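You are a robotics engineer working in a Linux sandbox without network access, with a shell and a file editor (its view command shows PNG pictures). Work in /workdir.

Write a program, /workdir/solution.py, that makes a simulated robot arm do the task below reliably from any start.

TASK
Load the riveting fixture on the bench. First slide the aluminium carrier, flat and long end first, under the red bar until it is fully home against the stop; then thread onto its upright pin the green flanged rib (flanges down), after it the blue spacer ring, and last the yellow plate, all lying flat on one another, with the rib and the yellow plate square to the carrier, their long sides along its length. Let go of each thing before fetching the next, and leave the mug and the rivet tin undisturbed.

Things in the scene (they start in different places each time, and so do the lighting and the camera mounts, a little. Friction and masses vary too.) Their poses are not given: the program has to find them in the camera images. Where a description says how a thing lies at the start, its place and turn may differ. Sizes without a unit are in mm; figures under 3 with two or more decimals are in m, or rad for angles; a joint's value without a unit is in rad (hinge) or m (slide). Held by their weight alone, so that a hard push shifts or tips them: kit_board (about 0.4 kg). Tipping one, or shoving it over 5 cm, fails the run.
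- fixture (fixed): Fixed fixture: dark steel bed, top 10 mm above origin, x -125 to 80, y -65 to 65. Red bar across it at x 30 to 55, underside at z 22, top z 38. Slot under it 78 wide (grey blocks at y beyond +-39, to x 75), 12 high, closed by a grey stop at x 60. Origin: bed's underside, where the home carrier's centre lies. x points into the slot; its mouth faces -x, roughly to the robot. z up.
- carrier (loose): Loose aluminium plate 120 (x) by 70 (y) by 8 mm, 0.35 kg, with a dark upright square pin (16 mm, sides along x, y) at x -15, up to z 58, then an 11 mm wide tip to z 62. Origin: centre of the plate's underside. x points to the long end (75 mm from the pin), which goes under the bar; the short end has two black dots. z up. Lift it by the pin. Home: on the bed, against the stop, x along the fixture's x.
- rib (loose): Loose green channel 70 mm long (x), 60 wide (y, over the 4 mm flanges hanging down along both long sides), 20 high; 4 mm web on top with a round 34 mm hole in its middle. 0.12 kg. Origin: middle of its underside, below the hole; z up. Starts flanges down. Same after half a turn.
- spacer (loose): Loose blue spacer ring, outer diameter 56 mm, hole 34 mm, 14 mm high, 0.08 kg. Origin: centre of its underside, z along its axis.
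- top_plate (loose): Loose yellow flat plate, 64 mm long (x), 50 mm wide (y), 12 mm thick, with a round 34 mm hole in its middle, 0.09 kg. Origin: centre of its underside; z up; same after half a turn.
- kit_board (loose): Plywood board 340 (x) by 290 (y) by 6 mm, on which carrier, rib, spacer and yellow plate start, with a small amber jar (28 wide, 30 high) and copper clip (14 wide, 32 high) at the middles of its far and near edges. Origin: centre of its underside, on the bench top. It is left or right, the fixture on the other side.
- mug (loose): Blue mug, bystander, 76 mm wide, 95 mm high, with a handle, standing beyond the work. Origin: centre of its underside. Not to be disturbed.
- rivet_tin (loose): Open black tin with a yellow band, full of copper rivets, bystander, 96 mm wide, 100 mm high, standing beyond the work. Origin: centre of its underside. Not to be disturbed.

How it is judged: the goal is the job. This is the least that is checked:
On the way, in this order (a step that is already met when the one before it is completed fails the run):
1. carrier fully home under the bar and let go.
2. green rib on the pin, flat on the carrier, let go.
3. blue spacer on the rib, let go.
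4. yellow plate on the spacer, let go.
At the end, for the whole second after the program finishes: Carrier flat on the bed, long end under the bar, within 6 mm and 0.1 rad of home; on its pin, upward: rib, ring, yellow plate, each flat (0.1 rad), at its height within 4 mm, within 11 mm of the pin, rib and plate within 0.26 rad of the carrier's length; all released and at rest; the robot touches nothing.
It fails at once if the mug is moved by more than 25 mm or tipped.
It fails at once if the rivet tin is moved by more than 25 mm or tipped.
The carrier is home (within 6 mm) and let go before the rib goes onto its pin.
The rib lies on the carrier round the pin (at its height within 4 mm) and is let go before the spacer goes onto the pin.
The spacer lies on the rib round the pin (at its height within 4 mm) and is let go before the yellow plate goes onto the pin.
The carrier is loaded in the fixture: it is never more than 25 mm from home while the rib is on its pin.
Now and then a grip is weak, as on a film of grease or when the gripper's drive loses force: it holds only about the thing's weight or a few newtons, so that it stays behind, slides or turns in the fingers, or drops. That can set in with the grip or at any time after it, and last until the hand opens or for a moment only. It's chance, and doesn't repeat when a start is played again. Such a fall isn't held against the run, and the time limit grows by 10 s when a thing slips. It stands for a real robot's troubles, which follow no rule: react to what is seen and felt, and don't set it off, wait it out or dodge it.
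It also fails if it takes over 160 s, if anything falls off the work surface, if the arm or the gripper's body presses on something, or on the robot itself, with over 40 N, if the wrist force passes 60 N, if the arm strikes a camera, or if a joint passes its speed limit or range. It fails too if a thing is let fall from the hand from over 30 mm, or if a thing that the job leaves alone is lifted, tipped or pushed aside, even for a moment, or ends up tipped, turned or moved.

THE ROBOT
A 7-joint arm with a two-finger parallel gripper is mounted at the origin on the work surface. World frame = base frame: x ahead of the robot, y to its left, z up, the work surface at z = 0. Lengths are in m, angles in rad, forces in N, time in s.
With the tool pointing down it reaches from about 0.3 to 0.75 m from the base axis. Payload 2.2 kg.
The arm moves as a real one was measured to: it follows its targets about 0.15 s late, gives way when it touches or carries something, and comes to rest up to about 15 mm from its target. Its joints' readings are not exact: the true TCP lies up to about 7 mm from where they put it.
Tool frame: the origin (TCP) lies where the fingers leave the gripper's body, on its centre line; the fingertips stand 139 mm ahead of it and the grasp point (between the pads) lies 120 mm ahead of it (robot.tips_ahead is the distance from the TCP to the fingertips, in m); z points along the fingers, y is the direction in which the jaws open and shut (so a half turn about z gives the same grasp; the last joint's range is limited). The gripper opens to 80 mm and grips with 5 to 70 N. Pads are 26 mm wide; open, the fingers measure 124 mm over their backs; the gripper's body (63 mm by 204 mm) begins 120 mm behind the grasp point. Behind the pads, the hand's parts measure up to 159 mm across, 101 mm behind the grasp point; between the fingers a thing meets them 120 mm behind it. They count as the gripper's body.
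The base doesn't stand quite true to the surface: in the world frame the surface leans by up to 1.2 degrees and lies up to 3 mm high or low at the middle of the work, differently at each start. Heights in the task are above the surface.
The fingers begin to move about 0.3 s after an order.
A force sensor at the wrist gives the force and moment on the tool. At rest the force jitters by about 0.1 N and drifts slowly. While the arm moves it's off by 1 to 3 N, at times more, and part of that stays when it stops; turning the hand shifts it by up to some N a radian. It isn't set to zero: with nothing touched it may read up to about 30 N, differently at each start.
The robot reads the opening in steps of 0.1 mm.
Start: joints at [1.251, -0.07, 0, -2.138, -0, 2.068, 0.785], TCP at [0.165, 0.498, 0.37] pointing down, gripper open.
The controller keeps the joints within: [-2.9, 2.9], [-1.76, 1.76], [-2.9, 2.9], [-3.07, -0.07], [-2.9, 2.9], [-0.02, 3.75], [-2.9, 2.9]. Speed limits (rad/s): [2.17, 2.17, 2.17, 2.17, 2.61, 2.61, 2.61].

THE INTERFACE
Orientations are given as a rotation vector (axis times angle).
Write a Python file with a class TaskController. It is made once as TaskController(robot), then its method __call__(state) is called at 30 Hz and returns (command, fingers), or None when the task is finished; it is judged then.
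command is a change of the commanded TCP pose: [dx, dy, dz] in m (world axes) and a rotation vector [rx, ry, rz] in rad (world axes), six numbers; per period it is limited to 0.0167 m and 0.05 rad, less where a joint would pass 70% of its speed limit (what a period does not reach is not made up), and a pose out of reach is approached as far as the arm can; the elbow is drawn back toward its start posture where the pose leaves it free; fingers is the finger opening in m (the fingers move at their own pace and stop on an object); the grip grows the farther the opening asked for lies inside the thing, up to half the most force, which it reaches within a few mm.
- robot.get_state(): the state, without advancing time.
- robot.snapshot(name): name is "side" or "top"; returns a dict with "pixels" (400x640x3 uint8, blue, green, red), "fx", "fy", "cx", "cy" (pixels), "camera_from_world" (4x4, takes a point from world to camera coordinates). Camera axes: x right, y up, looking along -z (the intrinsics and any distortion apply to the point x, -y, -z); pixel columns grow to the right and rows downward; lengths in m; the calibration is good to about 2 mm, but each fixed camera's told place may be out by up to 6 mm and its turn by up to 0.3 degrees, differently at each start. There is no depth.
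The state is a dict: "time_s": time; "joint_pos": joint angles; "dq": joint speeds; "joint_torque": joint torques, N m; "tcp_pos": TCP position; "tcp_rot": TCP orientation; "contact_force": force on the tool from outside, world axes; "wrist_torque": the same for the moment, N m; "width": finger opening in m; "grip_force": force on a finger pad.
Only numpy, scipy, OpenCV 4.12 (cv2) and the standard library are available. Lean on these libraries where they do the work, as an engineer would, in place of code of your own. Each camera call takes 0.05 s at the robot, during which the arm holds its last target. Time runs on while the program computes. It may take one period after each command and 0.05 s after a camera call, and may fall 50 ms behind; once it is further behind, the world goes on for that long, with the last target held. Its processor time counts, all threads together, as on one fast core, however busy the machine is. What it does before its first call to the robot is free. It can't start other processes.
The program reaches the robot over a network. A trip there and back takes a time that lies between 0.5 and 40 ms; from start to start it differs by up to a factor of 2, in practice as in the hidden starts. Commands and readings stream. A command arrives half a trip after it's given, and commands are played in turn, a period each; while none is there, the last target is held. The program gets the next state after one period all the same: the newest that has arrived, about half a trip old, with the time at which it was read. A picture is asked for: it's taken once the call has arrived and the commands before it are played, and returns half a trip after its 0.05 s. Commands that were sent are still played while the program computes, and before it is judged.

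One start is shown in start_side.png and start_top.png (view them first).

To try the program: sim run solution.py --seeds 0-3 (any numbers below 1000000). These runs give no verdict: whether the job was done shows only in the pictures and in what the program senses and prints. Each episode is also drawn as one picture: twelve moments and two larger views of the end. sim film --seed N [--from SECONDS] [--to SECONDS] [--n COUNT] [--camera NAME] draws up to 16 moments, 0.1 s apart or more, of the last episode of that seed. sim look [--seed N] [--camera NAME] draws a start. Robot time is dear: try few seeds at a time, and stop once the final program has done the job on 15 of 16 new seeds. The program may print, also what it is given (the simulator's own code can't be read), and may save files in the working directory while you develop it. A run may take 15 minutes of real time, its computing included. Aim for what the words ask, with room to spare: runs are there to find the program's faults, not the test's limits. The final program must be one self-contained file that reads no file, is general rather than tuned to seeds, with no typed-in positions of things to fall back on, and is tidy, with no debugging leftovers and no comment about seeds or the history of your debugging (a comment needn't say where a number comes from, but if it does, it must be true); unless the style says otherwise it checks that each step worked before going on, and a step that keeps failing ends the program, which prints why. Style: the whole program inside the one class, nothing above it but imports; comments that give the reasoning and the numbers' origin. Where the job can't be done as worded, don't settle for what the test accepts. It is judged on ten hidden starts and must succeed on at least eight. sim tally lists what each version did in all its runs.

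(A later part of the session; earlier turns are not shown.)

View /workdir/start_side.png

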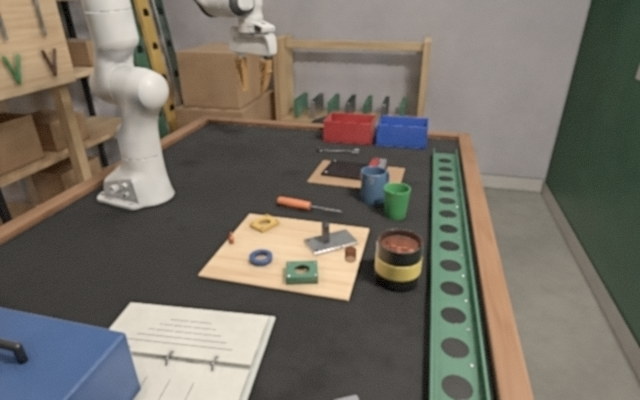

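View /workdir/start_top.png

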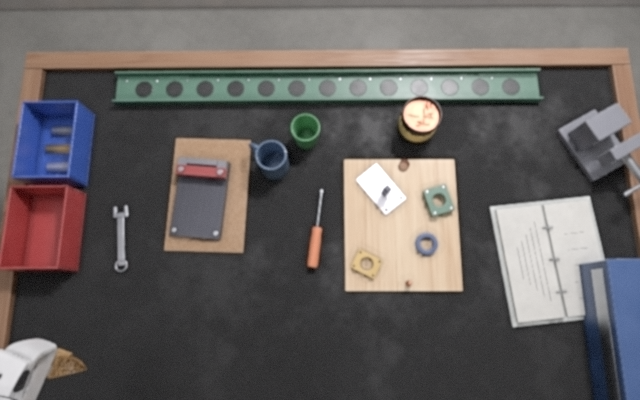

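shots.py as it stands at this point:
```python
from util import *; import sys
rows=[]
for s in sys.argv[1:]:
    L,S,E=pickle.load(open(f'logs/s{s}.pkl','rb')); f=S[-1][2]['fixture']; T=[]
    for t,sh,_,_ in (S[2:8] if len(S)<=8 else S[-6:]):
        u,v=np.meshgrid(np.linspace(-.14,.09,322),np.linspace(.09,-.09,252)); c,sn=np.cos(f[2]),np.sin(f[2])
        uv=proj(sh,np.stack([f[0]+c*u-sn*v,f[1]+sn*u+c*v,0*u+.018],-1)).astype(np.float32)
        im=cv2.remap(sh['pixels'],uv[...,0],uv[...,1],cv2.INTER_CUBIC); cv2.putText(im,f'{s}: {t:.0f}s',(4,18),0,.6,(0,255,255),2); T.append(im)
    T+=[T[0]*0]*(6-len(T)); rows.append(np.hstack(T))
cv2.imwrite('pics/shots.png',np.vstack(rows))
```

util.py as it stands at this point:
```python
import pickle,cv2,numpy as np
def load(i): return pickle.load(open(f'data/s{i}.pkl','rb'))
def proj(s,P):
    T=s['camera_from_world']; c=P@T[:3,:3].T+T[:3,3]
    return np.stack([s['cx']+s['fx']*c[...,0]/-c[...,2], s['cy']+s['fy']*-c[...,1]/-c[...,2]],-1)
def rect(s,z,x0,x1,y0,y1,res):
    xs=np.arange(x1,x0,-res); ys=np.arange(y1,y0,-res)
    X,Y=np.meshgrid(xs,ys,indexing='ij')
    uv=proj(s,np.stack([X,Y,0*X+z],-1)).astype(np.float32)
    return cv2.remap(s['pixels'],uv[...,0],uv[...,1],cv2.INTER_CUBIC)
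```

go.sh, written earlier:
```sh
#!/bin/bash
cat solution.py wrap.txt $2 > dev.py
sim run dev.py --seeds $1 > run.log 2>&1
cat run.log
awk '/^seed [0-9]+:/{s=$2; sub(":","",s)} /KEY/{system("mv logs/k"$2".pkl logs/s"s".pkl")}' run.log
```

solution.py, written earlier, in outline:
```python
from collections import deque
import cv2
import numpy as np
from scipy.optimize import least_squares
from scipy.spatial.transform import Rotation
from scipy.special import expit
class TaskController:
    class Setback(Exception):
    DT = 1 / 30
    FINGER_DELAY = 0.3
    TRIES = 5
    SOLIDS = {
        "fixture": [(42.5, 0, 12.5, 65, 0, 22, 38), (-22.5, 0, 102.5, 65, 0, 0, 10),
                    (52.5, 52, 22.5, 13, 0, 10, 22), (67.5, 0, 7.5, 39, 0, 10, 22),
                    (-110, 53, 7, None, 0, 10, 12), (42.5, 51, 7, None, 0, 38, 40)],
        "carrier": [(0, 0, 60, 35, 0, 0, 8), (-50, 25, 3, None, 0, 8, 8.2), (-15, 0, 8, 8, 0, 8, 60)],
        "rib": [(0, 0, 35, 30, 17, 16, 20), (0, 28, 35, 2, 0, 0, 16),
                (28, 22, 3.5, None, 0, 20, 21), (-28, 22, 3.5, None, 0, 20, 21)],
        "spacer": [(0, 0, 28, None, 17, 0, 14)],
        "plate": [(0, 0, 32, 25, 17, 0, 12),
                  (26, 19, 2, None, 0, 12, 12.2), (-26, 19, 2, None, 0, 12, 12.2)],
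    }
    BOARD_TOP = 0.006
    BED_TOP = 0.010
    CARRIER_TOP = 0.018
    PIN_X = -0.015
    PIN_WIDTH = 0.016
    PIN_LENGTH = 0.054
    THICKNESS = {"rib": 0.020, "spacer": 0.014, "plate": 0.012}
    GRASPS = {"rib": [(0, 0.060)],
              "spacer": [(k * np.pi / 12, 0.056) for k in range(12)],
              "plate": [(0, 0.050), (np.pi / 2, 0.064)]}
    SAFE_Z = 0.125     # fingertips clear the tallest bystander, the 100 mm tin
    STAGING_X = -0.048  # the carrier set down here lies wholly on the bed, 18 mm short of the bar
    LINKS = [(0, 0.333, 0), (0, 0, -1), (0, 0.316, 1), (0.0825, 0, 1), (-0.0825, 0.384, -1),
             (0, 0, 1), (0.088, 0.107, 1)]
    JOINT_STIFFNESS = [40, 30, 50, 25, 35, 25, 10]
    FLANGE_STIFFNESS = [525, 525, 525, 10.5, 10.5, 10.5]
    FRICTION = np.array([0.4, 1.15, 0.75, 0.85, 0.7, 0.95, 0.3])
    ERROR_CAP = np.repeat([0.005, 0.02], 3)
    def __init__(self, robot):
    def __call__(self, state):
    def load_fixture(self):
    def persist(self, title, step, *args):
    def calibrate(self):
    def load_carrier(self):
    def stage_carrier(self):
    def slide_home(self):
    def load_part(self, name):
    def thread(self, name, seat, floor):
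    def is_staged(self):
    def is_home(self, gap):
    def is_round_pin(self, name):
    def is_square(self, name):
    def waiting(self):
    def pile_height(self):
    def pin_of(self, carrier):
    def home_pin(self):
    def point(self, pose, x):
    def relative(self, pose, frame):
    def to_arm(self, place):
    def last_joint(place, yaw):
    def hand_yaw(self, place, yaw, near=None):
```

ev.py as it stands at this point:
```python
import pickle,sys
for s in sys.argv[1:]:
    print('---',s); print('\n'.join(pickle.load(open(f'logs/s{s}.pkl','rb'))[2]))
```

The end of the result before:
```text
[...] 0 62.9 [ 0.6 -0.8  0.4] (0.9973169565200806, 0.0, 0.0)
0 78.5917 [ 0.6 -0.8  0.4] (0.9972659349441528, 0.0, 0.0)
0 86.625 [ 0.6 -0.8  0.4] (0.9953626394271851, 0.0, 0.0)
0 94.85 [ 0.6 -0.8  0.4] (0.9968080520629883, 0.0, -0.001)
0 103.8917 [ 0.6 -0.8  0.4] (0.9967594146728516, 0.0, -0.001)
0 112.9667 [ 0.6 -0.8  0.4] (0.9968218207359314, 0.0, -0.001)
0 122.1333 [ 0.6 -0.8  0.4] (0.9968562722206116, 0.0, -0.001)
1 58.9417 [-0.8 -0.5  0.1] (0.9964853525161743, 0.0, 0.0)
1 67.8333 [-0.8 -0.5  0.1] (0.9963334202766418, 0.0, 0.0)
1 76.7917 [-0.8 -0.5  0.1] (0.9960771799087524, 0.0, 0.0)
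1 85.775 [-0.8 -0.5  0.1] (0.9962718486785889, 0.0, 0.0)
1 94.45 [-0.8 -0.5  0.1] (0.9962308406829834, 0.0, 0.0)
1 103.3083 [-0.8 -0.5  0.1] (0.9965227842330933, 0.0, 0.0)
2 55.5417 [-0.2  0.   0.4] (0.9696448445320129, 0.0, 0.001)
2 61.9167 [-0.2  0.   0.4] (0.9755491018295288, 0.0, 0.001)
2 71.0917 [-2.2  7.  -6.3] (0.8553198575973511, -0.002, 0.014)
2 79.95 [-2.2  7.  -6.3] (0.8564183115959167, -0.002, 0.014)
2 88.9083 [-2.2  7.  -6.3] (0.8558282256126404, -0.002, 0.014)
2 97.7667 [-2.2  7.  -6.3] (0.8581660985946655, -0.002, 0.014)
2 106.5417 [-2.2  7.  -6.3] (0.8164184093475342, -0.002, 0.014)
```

```bash
cd /workdir; ./go.sh 1-4; python3 ev.py 1 2 3 4 | grep -v "^0.0" | cut -c1-150; python3 shots.py 1 2 3 4
```

View /workdir/pics/shots.png

```text
seed 1: ran (99.69 s, 1.1 s of it while the program computed)
  peaks (forces smoothed over 0.04 s; joint_speed as a share of its limit): {'wrist_N': 12.93, 'joint_speed': 0.68}
  printed:
    81.0 s, threading the plate: the grip is only 14 N
    The fixture is loaded.
    KEY 096947
seed 2: ran (87.63 s, 1.39 s of it while the program computed)
  peaks (forces smoothed over 0.04 s; joint_speed as a share of its limit): {'wrist_N': 12.55, 'joint_speed': 0.68}
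  printed:
    The fixture is loaded.
    KEY 091320
seed 3: ran (89.21 s, 1.03 s of it while the program computed)
  peaks (forces smoothed over 0.04 s; joint_speed as a share of its limit): {'wrist_N': 14.38, 'joint_speed': 0.62}
  printed:
    The fixture is loaded.
    KEY 095229
seed 4: ran (96.9 s, 1.18 s of it while the program computed)
  peaks (forces smoothed over 0.04 s; joint_speed as a share of its limit): {'wrist_N': 12.91, 'joint_speed': 0.63}
  printed:
    57.3 s, threading the rib: it does not lie square on the pin
    The fixture is loaded.
    KEY 099930
seed 1 drawn, picture: /workdir/pics/film_32_1.png
seed 2 drawn, picture: /workdir/pics/film_32_2.png
seed 3 drawn, picture: /workdir/pics/film_32_3.png
seed 4 drawn, picture: /workdir/pics/film_32_4.png
4 run
--- 1
7.0 touch 17.2 above lowest 28.2 err [0.6 0.3 0. ]
8.7 grip 14.1 err [-0.4 -0.2 -0. ]
13.3 grip 14.1 err [1.3 1.  0. ]
16.3 seen carrier [ 426.1 -255.5  187.3] rel [  11.4 -556.6 -165.1] score 0.87 0.03 anch
16.3 seen carrier [ 426.  -255.6  187.3] rel [  11.3 -556.7 -165.2] score 0.88 0.03 anch [  7.7 -14.5]
20.4 touch 17.5 above lowest 28.5 err [0.1 0.1 0. ]
22.0 grip 14.0 err [0.2 0.2 0.7]
28.5 touch 32.5 above lowest 25.8 err [ 0.6 -0.3  0. ]
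32.3 seen carrier [438.9 297.7  -7.9] rel [-48.9  -6.5  -0.3] score 0.85 0.03 anch [  7.7 -14.5]
36.4 touch 24.0 above lowest 31.0 err [0.2 0.1 0. ]
37.8 grip 13.9 err [ 0.3  0.3 -0.2]
41.3 pushed -1.7
44.1 seen carrier [487.4 298.   -7.5] rel [-0.9  0.1  0.1] score 0.80 0.03 anch [  7.7 -14.5] [10.1 -8.4]
44.1 seen rib [ 568.7 -239.5  -44. ] rel [ 150.7 -522.   -36.4] score 0.85 0.03 anch [  7.7 -14.5] [10.4 -9.5]
44.1 follow [-0.9  0.1  0.1] (0.9999990463256836, 0.0, 0.0)
49.1 touch 8.6 above lowest 27.6 err [0.5 0.8 0. ]
50.6 grip 57.9 err [ 1.6  1.5 -0.5]
58.5 touch 26.7 above lowest 6.6 err [ 0.9 -0.1  0. ]
61.3 seen rib [474.3 298.8  -7.6] rel [-14.   -0.8  -0. ] score 0.78 0.03 anch [  7.7 -14.5] [10.4 -9.5]
61.3 seen spacer [ 509.5 -109.     7.7] rel [  74.7 -400.4   15.3] score 0.78 0.03 anch [  7.7 -14.5] [10.4 -9.5]
61.3 follow [-0.9  0.1  0.1] (0.9960925579071045, 0.0, 0.0)
65.5 touch 8.2 above lowest 27.2 err [0.5 0.8 0. ]
67.0 grip 52.5 err [ 1.1  1.1 -0.6]
73.2 touch 45.5 above lowest 5.6 err [ 1.2 -0.2  0. ]
75.9 seen spacer [475.3 299.    2.8] rel [-13.   -0.5  10.4] score 0.77 0.03 anch [  7.7 -14.5] [10.4 -9.5]
75.9 seen plate [ 399.8 -139.8   33.1] rel [ -29.9 -445.4   40.7] score 0.75 0.03 anch [  7.7 -14.5] [10.4 -9.5]
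75.9 follow [-0.9  0.1  0.1] (0.9961184859275818, 0.0, 0.0)
79.8 touch 9.5 above lowest 28.5 err [ 0.2 -0.4  0. ]
81.8 touch 8.9 above lowest 18.9 err [2.3 0.3 0. ]
84.5 seen plate [ 401.7 -141.    33.3] rel [ -27.9 -446.3   40.9] score 0.75 0.03 anch [  7.7 -14.5] [10.4 -9.5]
84.5 follow [-0.9  0.1  0.1] (0.9960759282112122, 0.0, 0.0)
88.5 touch 8.9 above lowest 27.9 err [0.4 0.1 0. ]
89.6 grip 46.2 err [ 0.7 -0.1 -0.4]
95.5 touch 58.7 above lowest 4.6 err [0.8 0.2 0. ]
98.3 seen plate [475.  300.1  -7.7] rel [-13.4   0.5  -0.1] score 0.76 0.03 anch [  7.7 -14.5] [10.4 -9.5]
98.3 follow [-0.9  0.1  0.1] (0.9963684678077698, 0.0, 0.0)
--- 2
5.6 touch 19.8 above lowest 30.8 err [ 0.3 -0.1  0. ]
7.4 grip 14.0 err [-1.5  1.1  0.6]
12.0 grip 14.0 err [-0.7  2.6 -0.9]
15.1 seen carrier [518.  347.2 110.2] rel [  2.5 578.5 115.6] score 0.83 0.03 anch
15.1 seen carrier [518.  347.2 110.1] rel [  2.5 578.4 115.5] score 0.83 0.03 anch [-2.7 -3.1]
19.2 touch 19.7 above lowest 30.7 err [ 0.2 -0.1  0. ]
20.6 grip 13.9 err [0.4 0.3 0.4]
26.8 touch 26.4 above lowest 20.0 err [ 1.7 -1.   0. ]
30.5 seen carrier [ 415.2 -223.    -5.9] rel [-46.2   1.1  -0.5] score 0.82 0.03 anch [-2.7 -3.1]
34.5 touch 18.0 above lowest 25.0 err [0.6 0.  0. ]
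35.9 grip 13.9 err [ 0.2 -0.5 -0.2]
38.9 pushed -1.3
41.7 seen carrier [ 460.9 -228.5   -4.6] rel [-0.2 -0.   0.8] score 0.82 0.03 anch [-2.7 -3.1] [-2.8 -5.2]
41.7 seen rib [444.7 192.6 -51.8] rel [-55.9 417.7 -46.4] score 0.78 0.03 anch [-2.7 -3.1] [-2.7 -5.4]
41.7 follow [-0.2 -0.   0.8] (0.9999992847442627, 0.0, 0.0)
45.9 touch 9.0 above lowest 28.0 err [ 0.5 -0.   0. ]
46.9 grip 57.9 err [ 0.2  0.4 -1.1]
53.7 touch 19.9 above lowest 6.5 err [ 1.  -0.4  0. ]
56.5 seen rib [ 441.5 -226.7   -5.5] rel [-19.7  -0.1  -0.1] score 0.78 0.03 anch [-2.7 -3.1] [-2.7 -5.4]
56.5 seen spacer [624.6 240.9  -1.1] rel [118.6 482.6   4.3] score 0.81 0.03 anch [-2.7 -3.1] [-2.7 -5.4]
56.5 follow [-0.2 -0.   0.8] (0.9678239822387695, 0.0, 0.001)
61.2 touch 11.4 above lowest 30.4 err [ 0.9 -1.   0. ]
62.8 grip 52.5 err [ 1.  -1.6 -0.5]
69.2 touch 40.9 above lowest 6.9 err [ 1.  -0.4  0. ]
71.9 seen spacer [ 447.9 -227.2   -2.9] rel [-13.2  -0.1   2.5] score 0.77 0.03 anch [-2.7 -3.1] [-2.7 -5.4]
71.9 seen plate [404.5 337.8  59.2] rel [-109.6  558.3   64.6] score 0.70 0.03 anch [-2.7 -3.1] [-2.7 -5.4]
71.9 follow [-0.2 -0.   0.8] (0.9704463481903076, 0.0, 0.001)
76.3 touch 11.2 above lowest 30.2 err [ 1.  -0.2  0. ]
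77.4 grip 61.6 err [-0.4  1.4 -1.3]
83.6 touch 54.0 above lowest 6.8 err [ 0.1 -0.1  0. ]
86.2 seen plate [ 447.4 -228.1   -4.9] rel [-13.6  -0.9   0.5] score 0.77 0.03 anch [-2.7 -3.1] [-2.7 -5.4]
86.2 follow [-0.2 -0.   0.8] (0.9682915210723877, 0.0, 0.001)
--- 3
7.2 touch 10.9 above lowest 21.9 err [0.6 0.5 0. ]
9.0 grip 14.0 err [-0.1  0.6  0.2]
13.6 grip 14.0 err [ 1.9  2.3 -0.8]
16.7 seen carrier [ 480.2 -297.3  204.5] rel [ 109.8 -442.1 -151. ] score 0.91 0.03 anch
16.7 seen carrier [ 480.2 -297.3  204.5] rel [ 109.8 -442.1 -151. ] score 0.90 0.03 anch [ 3.4 -1.6]
21.1 touch 10.8 above lowest 21.8 err [0.2 0.1 0. ]
22.6 grip 14.0 err [ 0.5 -0.1  0.9]
29.0 touch 26.7 above lowest 19.7 err [2.2 1.1 0. ]
32.8 seen carrier [359.6 150.7  -4.9] rel [-46.   -5.1  -0.3] score 0.82 0.03 anch [ 3.4 -1.6]
37.3 touch 16.5 above lowest 23.5 err [0.2 0.3 0. ]
38.8 grip 13.9 err [0.5 0.3 0.3]
42.0 pushed -0.5
44.6 seen carrier [406.3 153.4  -5.1] rel [ 0.3  1.3 -0.6] score 0.80 0.03 anch [ 3.4 -1.6] [4.2 4.8]
44.6 seen rib [ 475.9 -140.8   -7. ] rel [  93.  -286.5   -2.4] score 0.83 0.03 anch [ 3.4 -1.6] [4.6 3.5]
44.6 follow [ 0.3  1.3 -0.6] (0.9999999403953552, 0.0, 0.0)
49.0 touch 2.7 above lowest 21.7 err [0.1 0.3 0. ]
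50.1 grip 57.8 err [ 0.7 -0.4 -0.8]
56.1 touch 19.1 above lowest 6.9 err [1. 0. 0.]
58.8 seen rib [394.5 154.3  -5.3] rel [-11.5   1.3  -0.7] score 0.76 0.03 anch [ 3.4 -1.6] [4.6 3.5]
58.8 seen spacer [ 596.6 -199.2   -3.4] rel [ 218.  -335.     1.1] score 0.86 0.03 anch [ 3.4 -1.6] [4.6 3.5]
58.8 follow [ 0.3  1.3 -0.6] (0.929551899433136, 0.001, 0.001)
63.4 touch 6.3 above lowest 25.3 err [0.5 0.4 0. ]
65.0 grip 52.5 err [ 0.8  1.1 -0.5]
70.8 touch 41.1 above lowest 8.6 err [1.1 0.4 0. ]
73.4 seen spacer [394.1 154.4  -1.2] rel [-12.    1.3   3.4] score 0.76 0.03 anch [ 3.4 -1.6] [4.6 3.5]
73.4 seen plate [ 610.  -292.9  -60.2] rel [ 238.8 -427.4  -55.6] score 0.70 0.03 anch [ 3.4 -1.6] [4.6 3.5]
73.4 follow [ 0.3  1.3 -0.6] (0.9332149624824524, 0.001, 0.001)
78.2 touch 6.0 above lowest 25.0 err [ 0.1 -0.7  0. ]
79.4 grip 47.6 err [ 1.7  1.  -1.3]
85.2 touch 53.4 above lowest 7.7 err [0.7 0.2 0. ]
87.8 seen plate [391.4 155.5  -5.2] rel [-14.7   2.2  -0.7] score 0.80 0.03 anch [ 3.4 -1.6] [4.6 3.5]
87.8 follow [ 0.3  1.3 -0.6] (0.8996005058288574, 0.001, 0.001)
--- 4
5.5 touch 18.0 above lowest 29.0 err [-0.5  1.2  0. ]
7.3 grip 13.9 err [-1.   1.6  0.7]
11.8 grip 13.9 err [ 2.9 -1.9  0.2]
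15.0 seen carrier [570.2 344.1   3.4] rel [ 15.6 456.3   8.3] score 0.88 0.03 anch
15.0 seen carrier [570.2 344.1   3.3] rel [ 15.6 456.3   8.2] score 0.87 0.03 anch [8.4 3.4]
19.6 touch 17.9 above lowest 28.9 err [0.1 0.  0. ]
21.0 grip 13.9 err [0.1 0.5 0.3]
26.2 touch 35.2 above lowest 28.9 err [ 0.6 -0.1  0. ]
30.0 seen carrier [ 468.3 -100.2   -5. ] rel [-48.2   5.   -0.1] score 0.83 0.03 anch [8.4 3.4]
33.5 touch 26.8 above lowest 33.8 err [ 0.5 -0.4  0. ]
34.9 grip 13.9 err [ 0.6 -0.6  0.1]
38.3 pushed -1.2
41.0 seen carrier [ 516.  -108.6   -4.8] rel [0.  0.7 0.1] score 0.80 0.03 anch [8.4 3.4] [ 8.8 -1.7]
41.0 seen rib [434.1 357.4  72.9] rel [-121.2  458.    77.8] score 0.83 0.03 anch [8.4 3.4] [ 9.2 -2.7]
41.0 follow [0.  0.7 0.1] (0.9999999403953552, 0.0, 0.0)
46.0 touch 10.7 above lowest 29.7 err [-0.   0.2  0. ]
47.3 grip 57.9 err [-0.2  1.5 -0.7]
54.7 touch 28.3 above lowest 5.7 err [0.8 0.3 0. ]
57.3 seen rib [ 504.7 -107.4   83.6] rel [-11.3   0.9  88.5] score 0.73 0.03 anch [8.4 3.4] [ 9.2 -2.7]
59.4 seen rib [ 501.  -106.7   80. ] rel [-15.2   1.3  84.8] score 0.75 0.03 anch [8.4 3.4] [ 9.2 -2.7]
59.4 follow [0.  0.7 0.1] (0.9715742468833923, 0.0, 0.001)
64.0 touch 46.6 above lowest 33.6 err [0.3 0.  0. ]
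66.4 seen rib [ 503.9 -106.8   -4.3] rel [-12.2   1.5   0.6] score 0.75 0.03 anch [8.4 3.4] [ 9.2 -2.7]
66.4 seen spacer [585.5 207.   -3.4] rel [ 42.5 321.1   1.5] score 0.80 0.03 anch [8.4 3.4] [ 9.2 -2.7]
66.4 follow [0.  0.7 0.1] (0.9957349300384521, 0.0, 0.0)
71.0 touch 9.8 above lowest 28.8 err [-0.3  0.7  0. ]
72.4 grip 52.4 err [ 0.3  1.5 -0.6]
78.0 touch 48.3 above lowest 5.6 err [0.7 0.2 0. ]
80.6 seen spacer [ 503.1 -107.5  -33.6] rel [-13.    0.6 -28.7] score 0.75 0.03 anch [8.4 3.4] [ 9.2 -2.7]
80.6 seen plate [487.6 253.5  56.1] rel [-59.1 359.   61. ] score 0.73 0.03 anch [8.4 3.4] [ 9.2 -2.7]
80.6 follow [0.  0.7 0.1] (0.9972904920578003, 0.0, 0.0)
86.3 touch 10.4 above lowest 29.4 err [0.1 0.2 0. ]
87.9 grip 47.6 err [ 1.3 -0.7 -0.7]
92.9 touch 61.4 above lowest 4.8 err [0.6 0.3 0. ]
95.5 seen plate [ 501.6 -111.8   -5.1] rel [-14.1  -3.7  -0.3] score 0.73 0.03 anch [8.4 3.4] [ 9.2 -2.7]
95.5 follow [0.  0.7 0.1] (0.9952017664909363, 0.0, 0.0)
```

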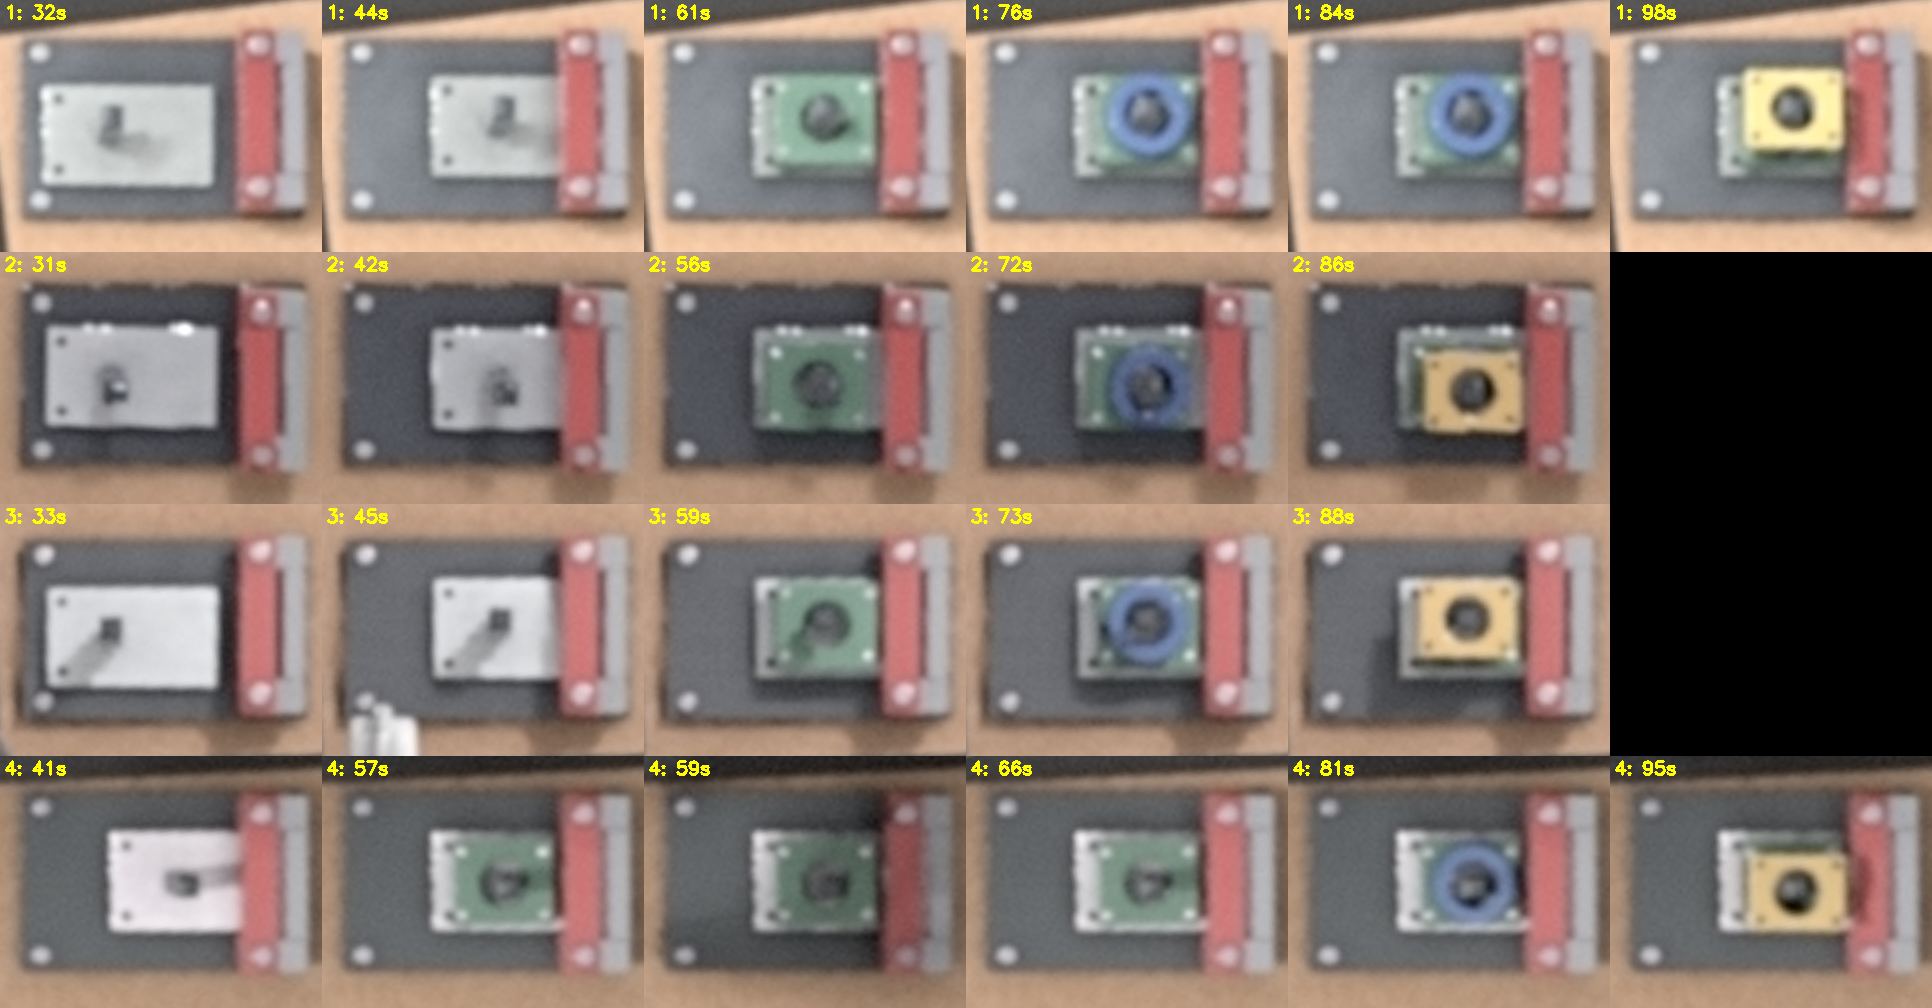

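```bash
cd /workdir; cat > t5.py <<'E'
from util import *; import time,sys
from solution import TaskController as T
cv2.setNumThreads(1); np.set_printoptions(precision=1,suppress=True)
class R:
    def snapshot(s,n): return s.s
def cases():
    for i in range(20):
        r=R(); r.s=load(i)['top'][0]; c=T(r); c.take_picture(); c.locate('fixture'); c.locate('rib'); yield f'b{i}',c
    for s in (0,1,2,3,4):
        L,S,E=pickle.load(open(f'logs/s{s}.pkl','rb'))
        for k,(t,sh,seen,stack) in enumerate(S):
            if not stack and k>3 and np.linalg.norm(seen['rib'][:2]-seen['fixture'][:2])<.03:
                r=R(); r.s=sh; c=T(r); c.take_picture(); c.seen=dict(seen); c.base=dict(fixture=0,carrier=.01,rib=.018,spacer=.006,plate=.006)
                c.seen['rib']=c.fit('rib',np.r_[seen['rib'][:2],seen['carrier'][2]])[1]; yield f's{s}',c
if __name__=='__main__':
  tiles=[]
  for n,c in cases():
    p=c.seen['rib']; G=c.grid(100,100)*.0005; im=c.sample(p[:2]+G@c.rotation(p[2]).T,c.base['rib']+.021)
    y=im.mean(2); d=cv2.GaussianBlur(y,(0,0),3)-cv2.GaussianBlur(y,(0,0),8); P=[]
    for a in(-1,1):
        for b in(-1,1):
            i,j=100+56*a,100+44*b; w=d[i-10:i+11,j-10:j+11]; k=np.unravel_index(w.argmax(),w.shape); P.append((np.array(k)-10)/2)
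    P=np.array(P); c0=c.fit('rib',p)[0]; c1=c.fit('rib',p+[0,0,np.pi/2])[0]
    lean=(p[:2]-c.eye[:2])/1.15@c.rotation(p[2])
    print(n,'rivet offset',P.mean(0),'spread',(P[2:].mean(0)-P[:2].mean(0))[0],(P[1::2].mean(0)-P[::2].mean(0))[1],'lean',lean*20,'ratio %.2f'%(c1/c0))
    im=cv2.resize(im,None,fx=1.2,fy=1.2).astype(np.uint8); cv2.rectangle(im,(120-72,120-84),(120+72,120+84),(0,0,255)); cv2.circle(im,(120,120),41,(0,0,255)); cv2.putText(im,n,(2,16),0,.6,(255,0,0),2); tiles.append(im)
  tiles+=[tiles[0]*0]*(-len(tiles)%7)
  cv2.imwrite('pics/ribs.png',np.vstack([np.hstack(tiles[i:i+7]) for i in range(0,len(tiles),7)]))
E
OMP_NUM_THREADS=1 python3 t5.py
```

View /workdir/pics/ribs.png

```text
b0 rivet offset [-0.2  2.6] spread 1.5 -0.25 lean [2.  4.4] ratio 1.41
b1 rivet offset [-0.4  0. ] spread 0.75 -1.0 lean [ 6.1 -0.1] ratio 2.67
b2 rivet offset [-2.8  3.5] spread 1.0 -0.5 lean [-0.9  3.8] ratio 1.39
b3 rivet offset [1.9 1.4] spread 1.25 -0.75 lean [ 3.2 -2.2] ratio 1.69
b4 rivet offset [-0.6  1.9] spread 1.25 -0.25 lean [ 6.5 -0.1] ratio 1.75
b5 rivet offset [0.9 0.9] spread 1.25 -1.75 lean [-2.  -5.2] ratio 1.93
b6 rivet offset [-1.9  0.5] spread 1.75 0.0 lean [2.2 5.2] ratio 2.17
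b7 rivet offset [ 3.1 -1. ] spread 1.25 -0.5 lean [ 2.9 -3.6] ratio 1.91
b8 rivet offset [ 1.8 -1.5] spread 1.0 0.0 lean [-1.4  1.5] ratio 1.83
b9 rivet offset [-2.4 -0.4] spread 2.75 -1.75 lean [3.7 2.3] ratio 2.72
b10 rivet offset [1.6 1. ] spread 0.75 -0.5 lean [ 2.4 -3.3] ratio 2.14
b11 rivet offset [-1.6 -0.1] spread 1.75 -1.25 lean [7.1 1.3] ratio 2.28
b12 rivet offset [-0.2 -3.2] spread 1.0 -1.0 lean [ 1.6 -2.4] ratio 1.07
b13 rivet offset [-0.1  1.2] spread 0.75 -0.5 lean [ 2.1 -1.7] ratio 1.49
b14 rivet offset [ 3.1 -2. ] spread 1.75 0.0 lean [ 1.1 -1.8] ratio 1.69
b15 rivet offset [1.6 1.5] spread 2.25 -0.5 lean [-1.8  2.1] ratio 1.98
b16 rivet offset [ 3.6 -1.6] spread 2.25 -0.25 lean [4.8 0.2] ratio 1.71
b17 rivet offset [-1.1  2.4] spread 1.25 -0.75 lean [1.4 3.1] ratio 1.21
b18 rivet offset [ 0.  -1.1] spread 0.5 0.25 lean [3.2 4.1] ratio 1.20
b19 rivet offset [-3.2 -0.9] spread 1.0 -0.75 lean [-2.7 -3.4] ratio 2.06
s0 rivet offset [-0.4 -0.4] spread 1.25 0.25 lean [ 4.1 -3.4] ratio 1.52
s1 rivet offset [0.5 0.5] spread 3.0 1.5 lean [1.9 5.2] ratio 1.25
s2 rivet offset [ 0.8 -1.5] spread 3.0 1.5 lean [ 2.6 -4. ] ratio 1.24
s3 rivet offset [1.2 0.5] spread 3.0 0.0 lean [1.3 2.7] ratio 1.21
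s4 rivet offset [-1.5 -0.2] spread 2.0 0.0 lean [ 3.3 -1.7] ratio 1.05
s4 rivet offset [-1.8 -0.1] spread 2.0 -0.25 lean [ 3.3 -1.7] ratio 0.96
s4 rivet offset [-1.  -0.5] spread 3.0 0.0 lean [ 3.3 -1.7] ratio 1.10
```

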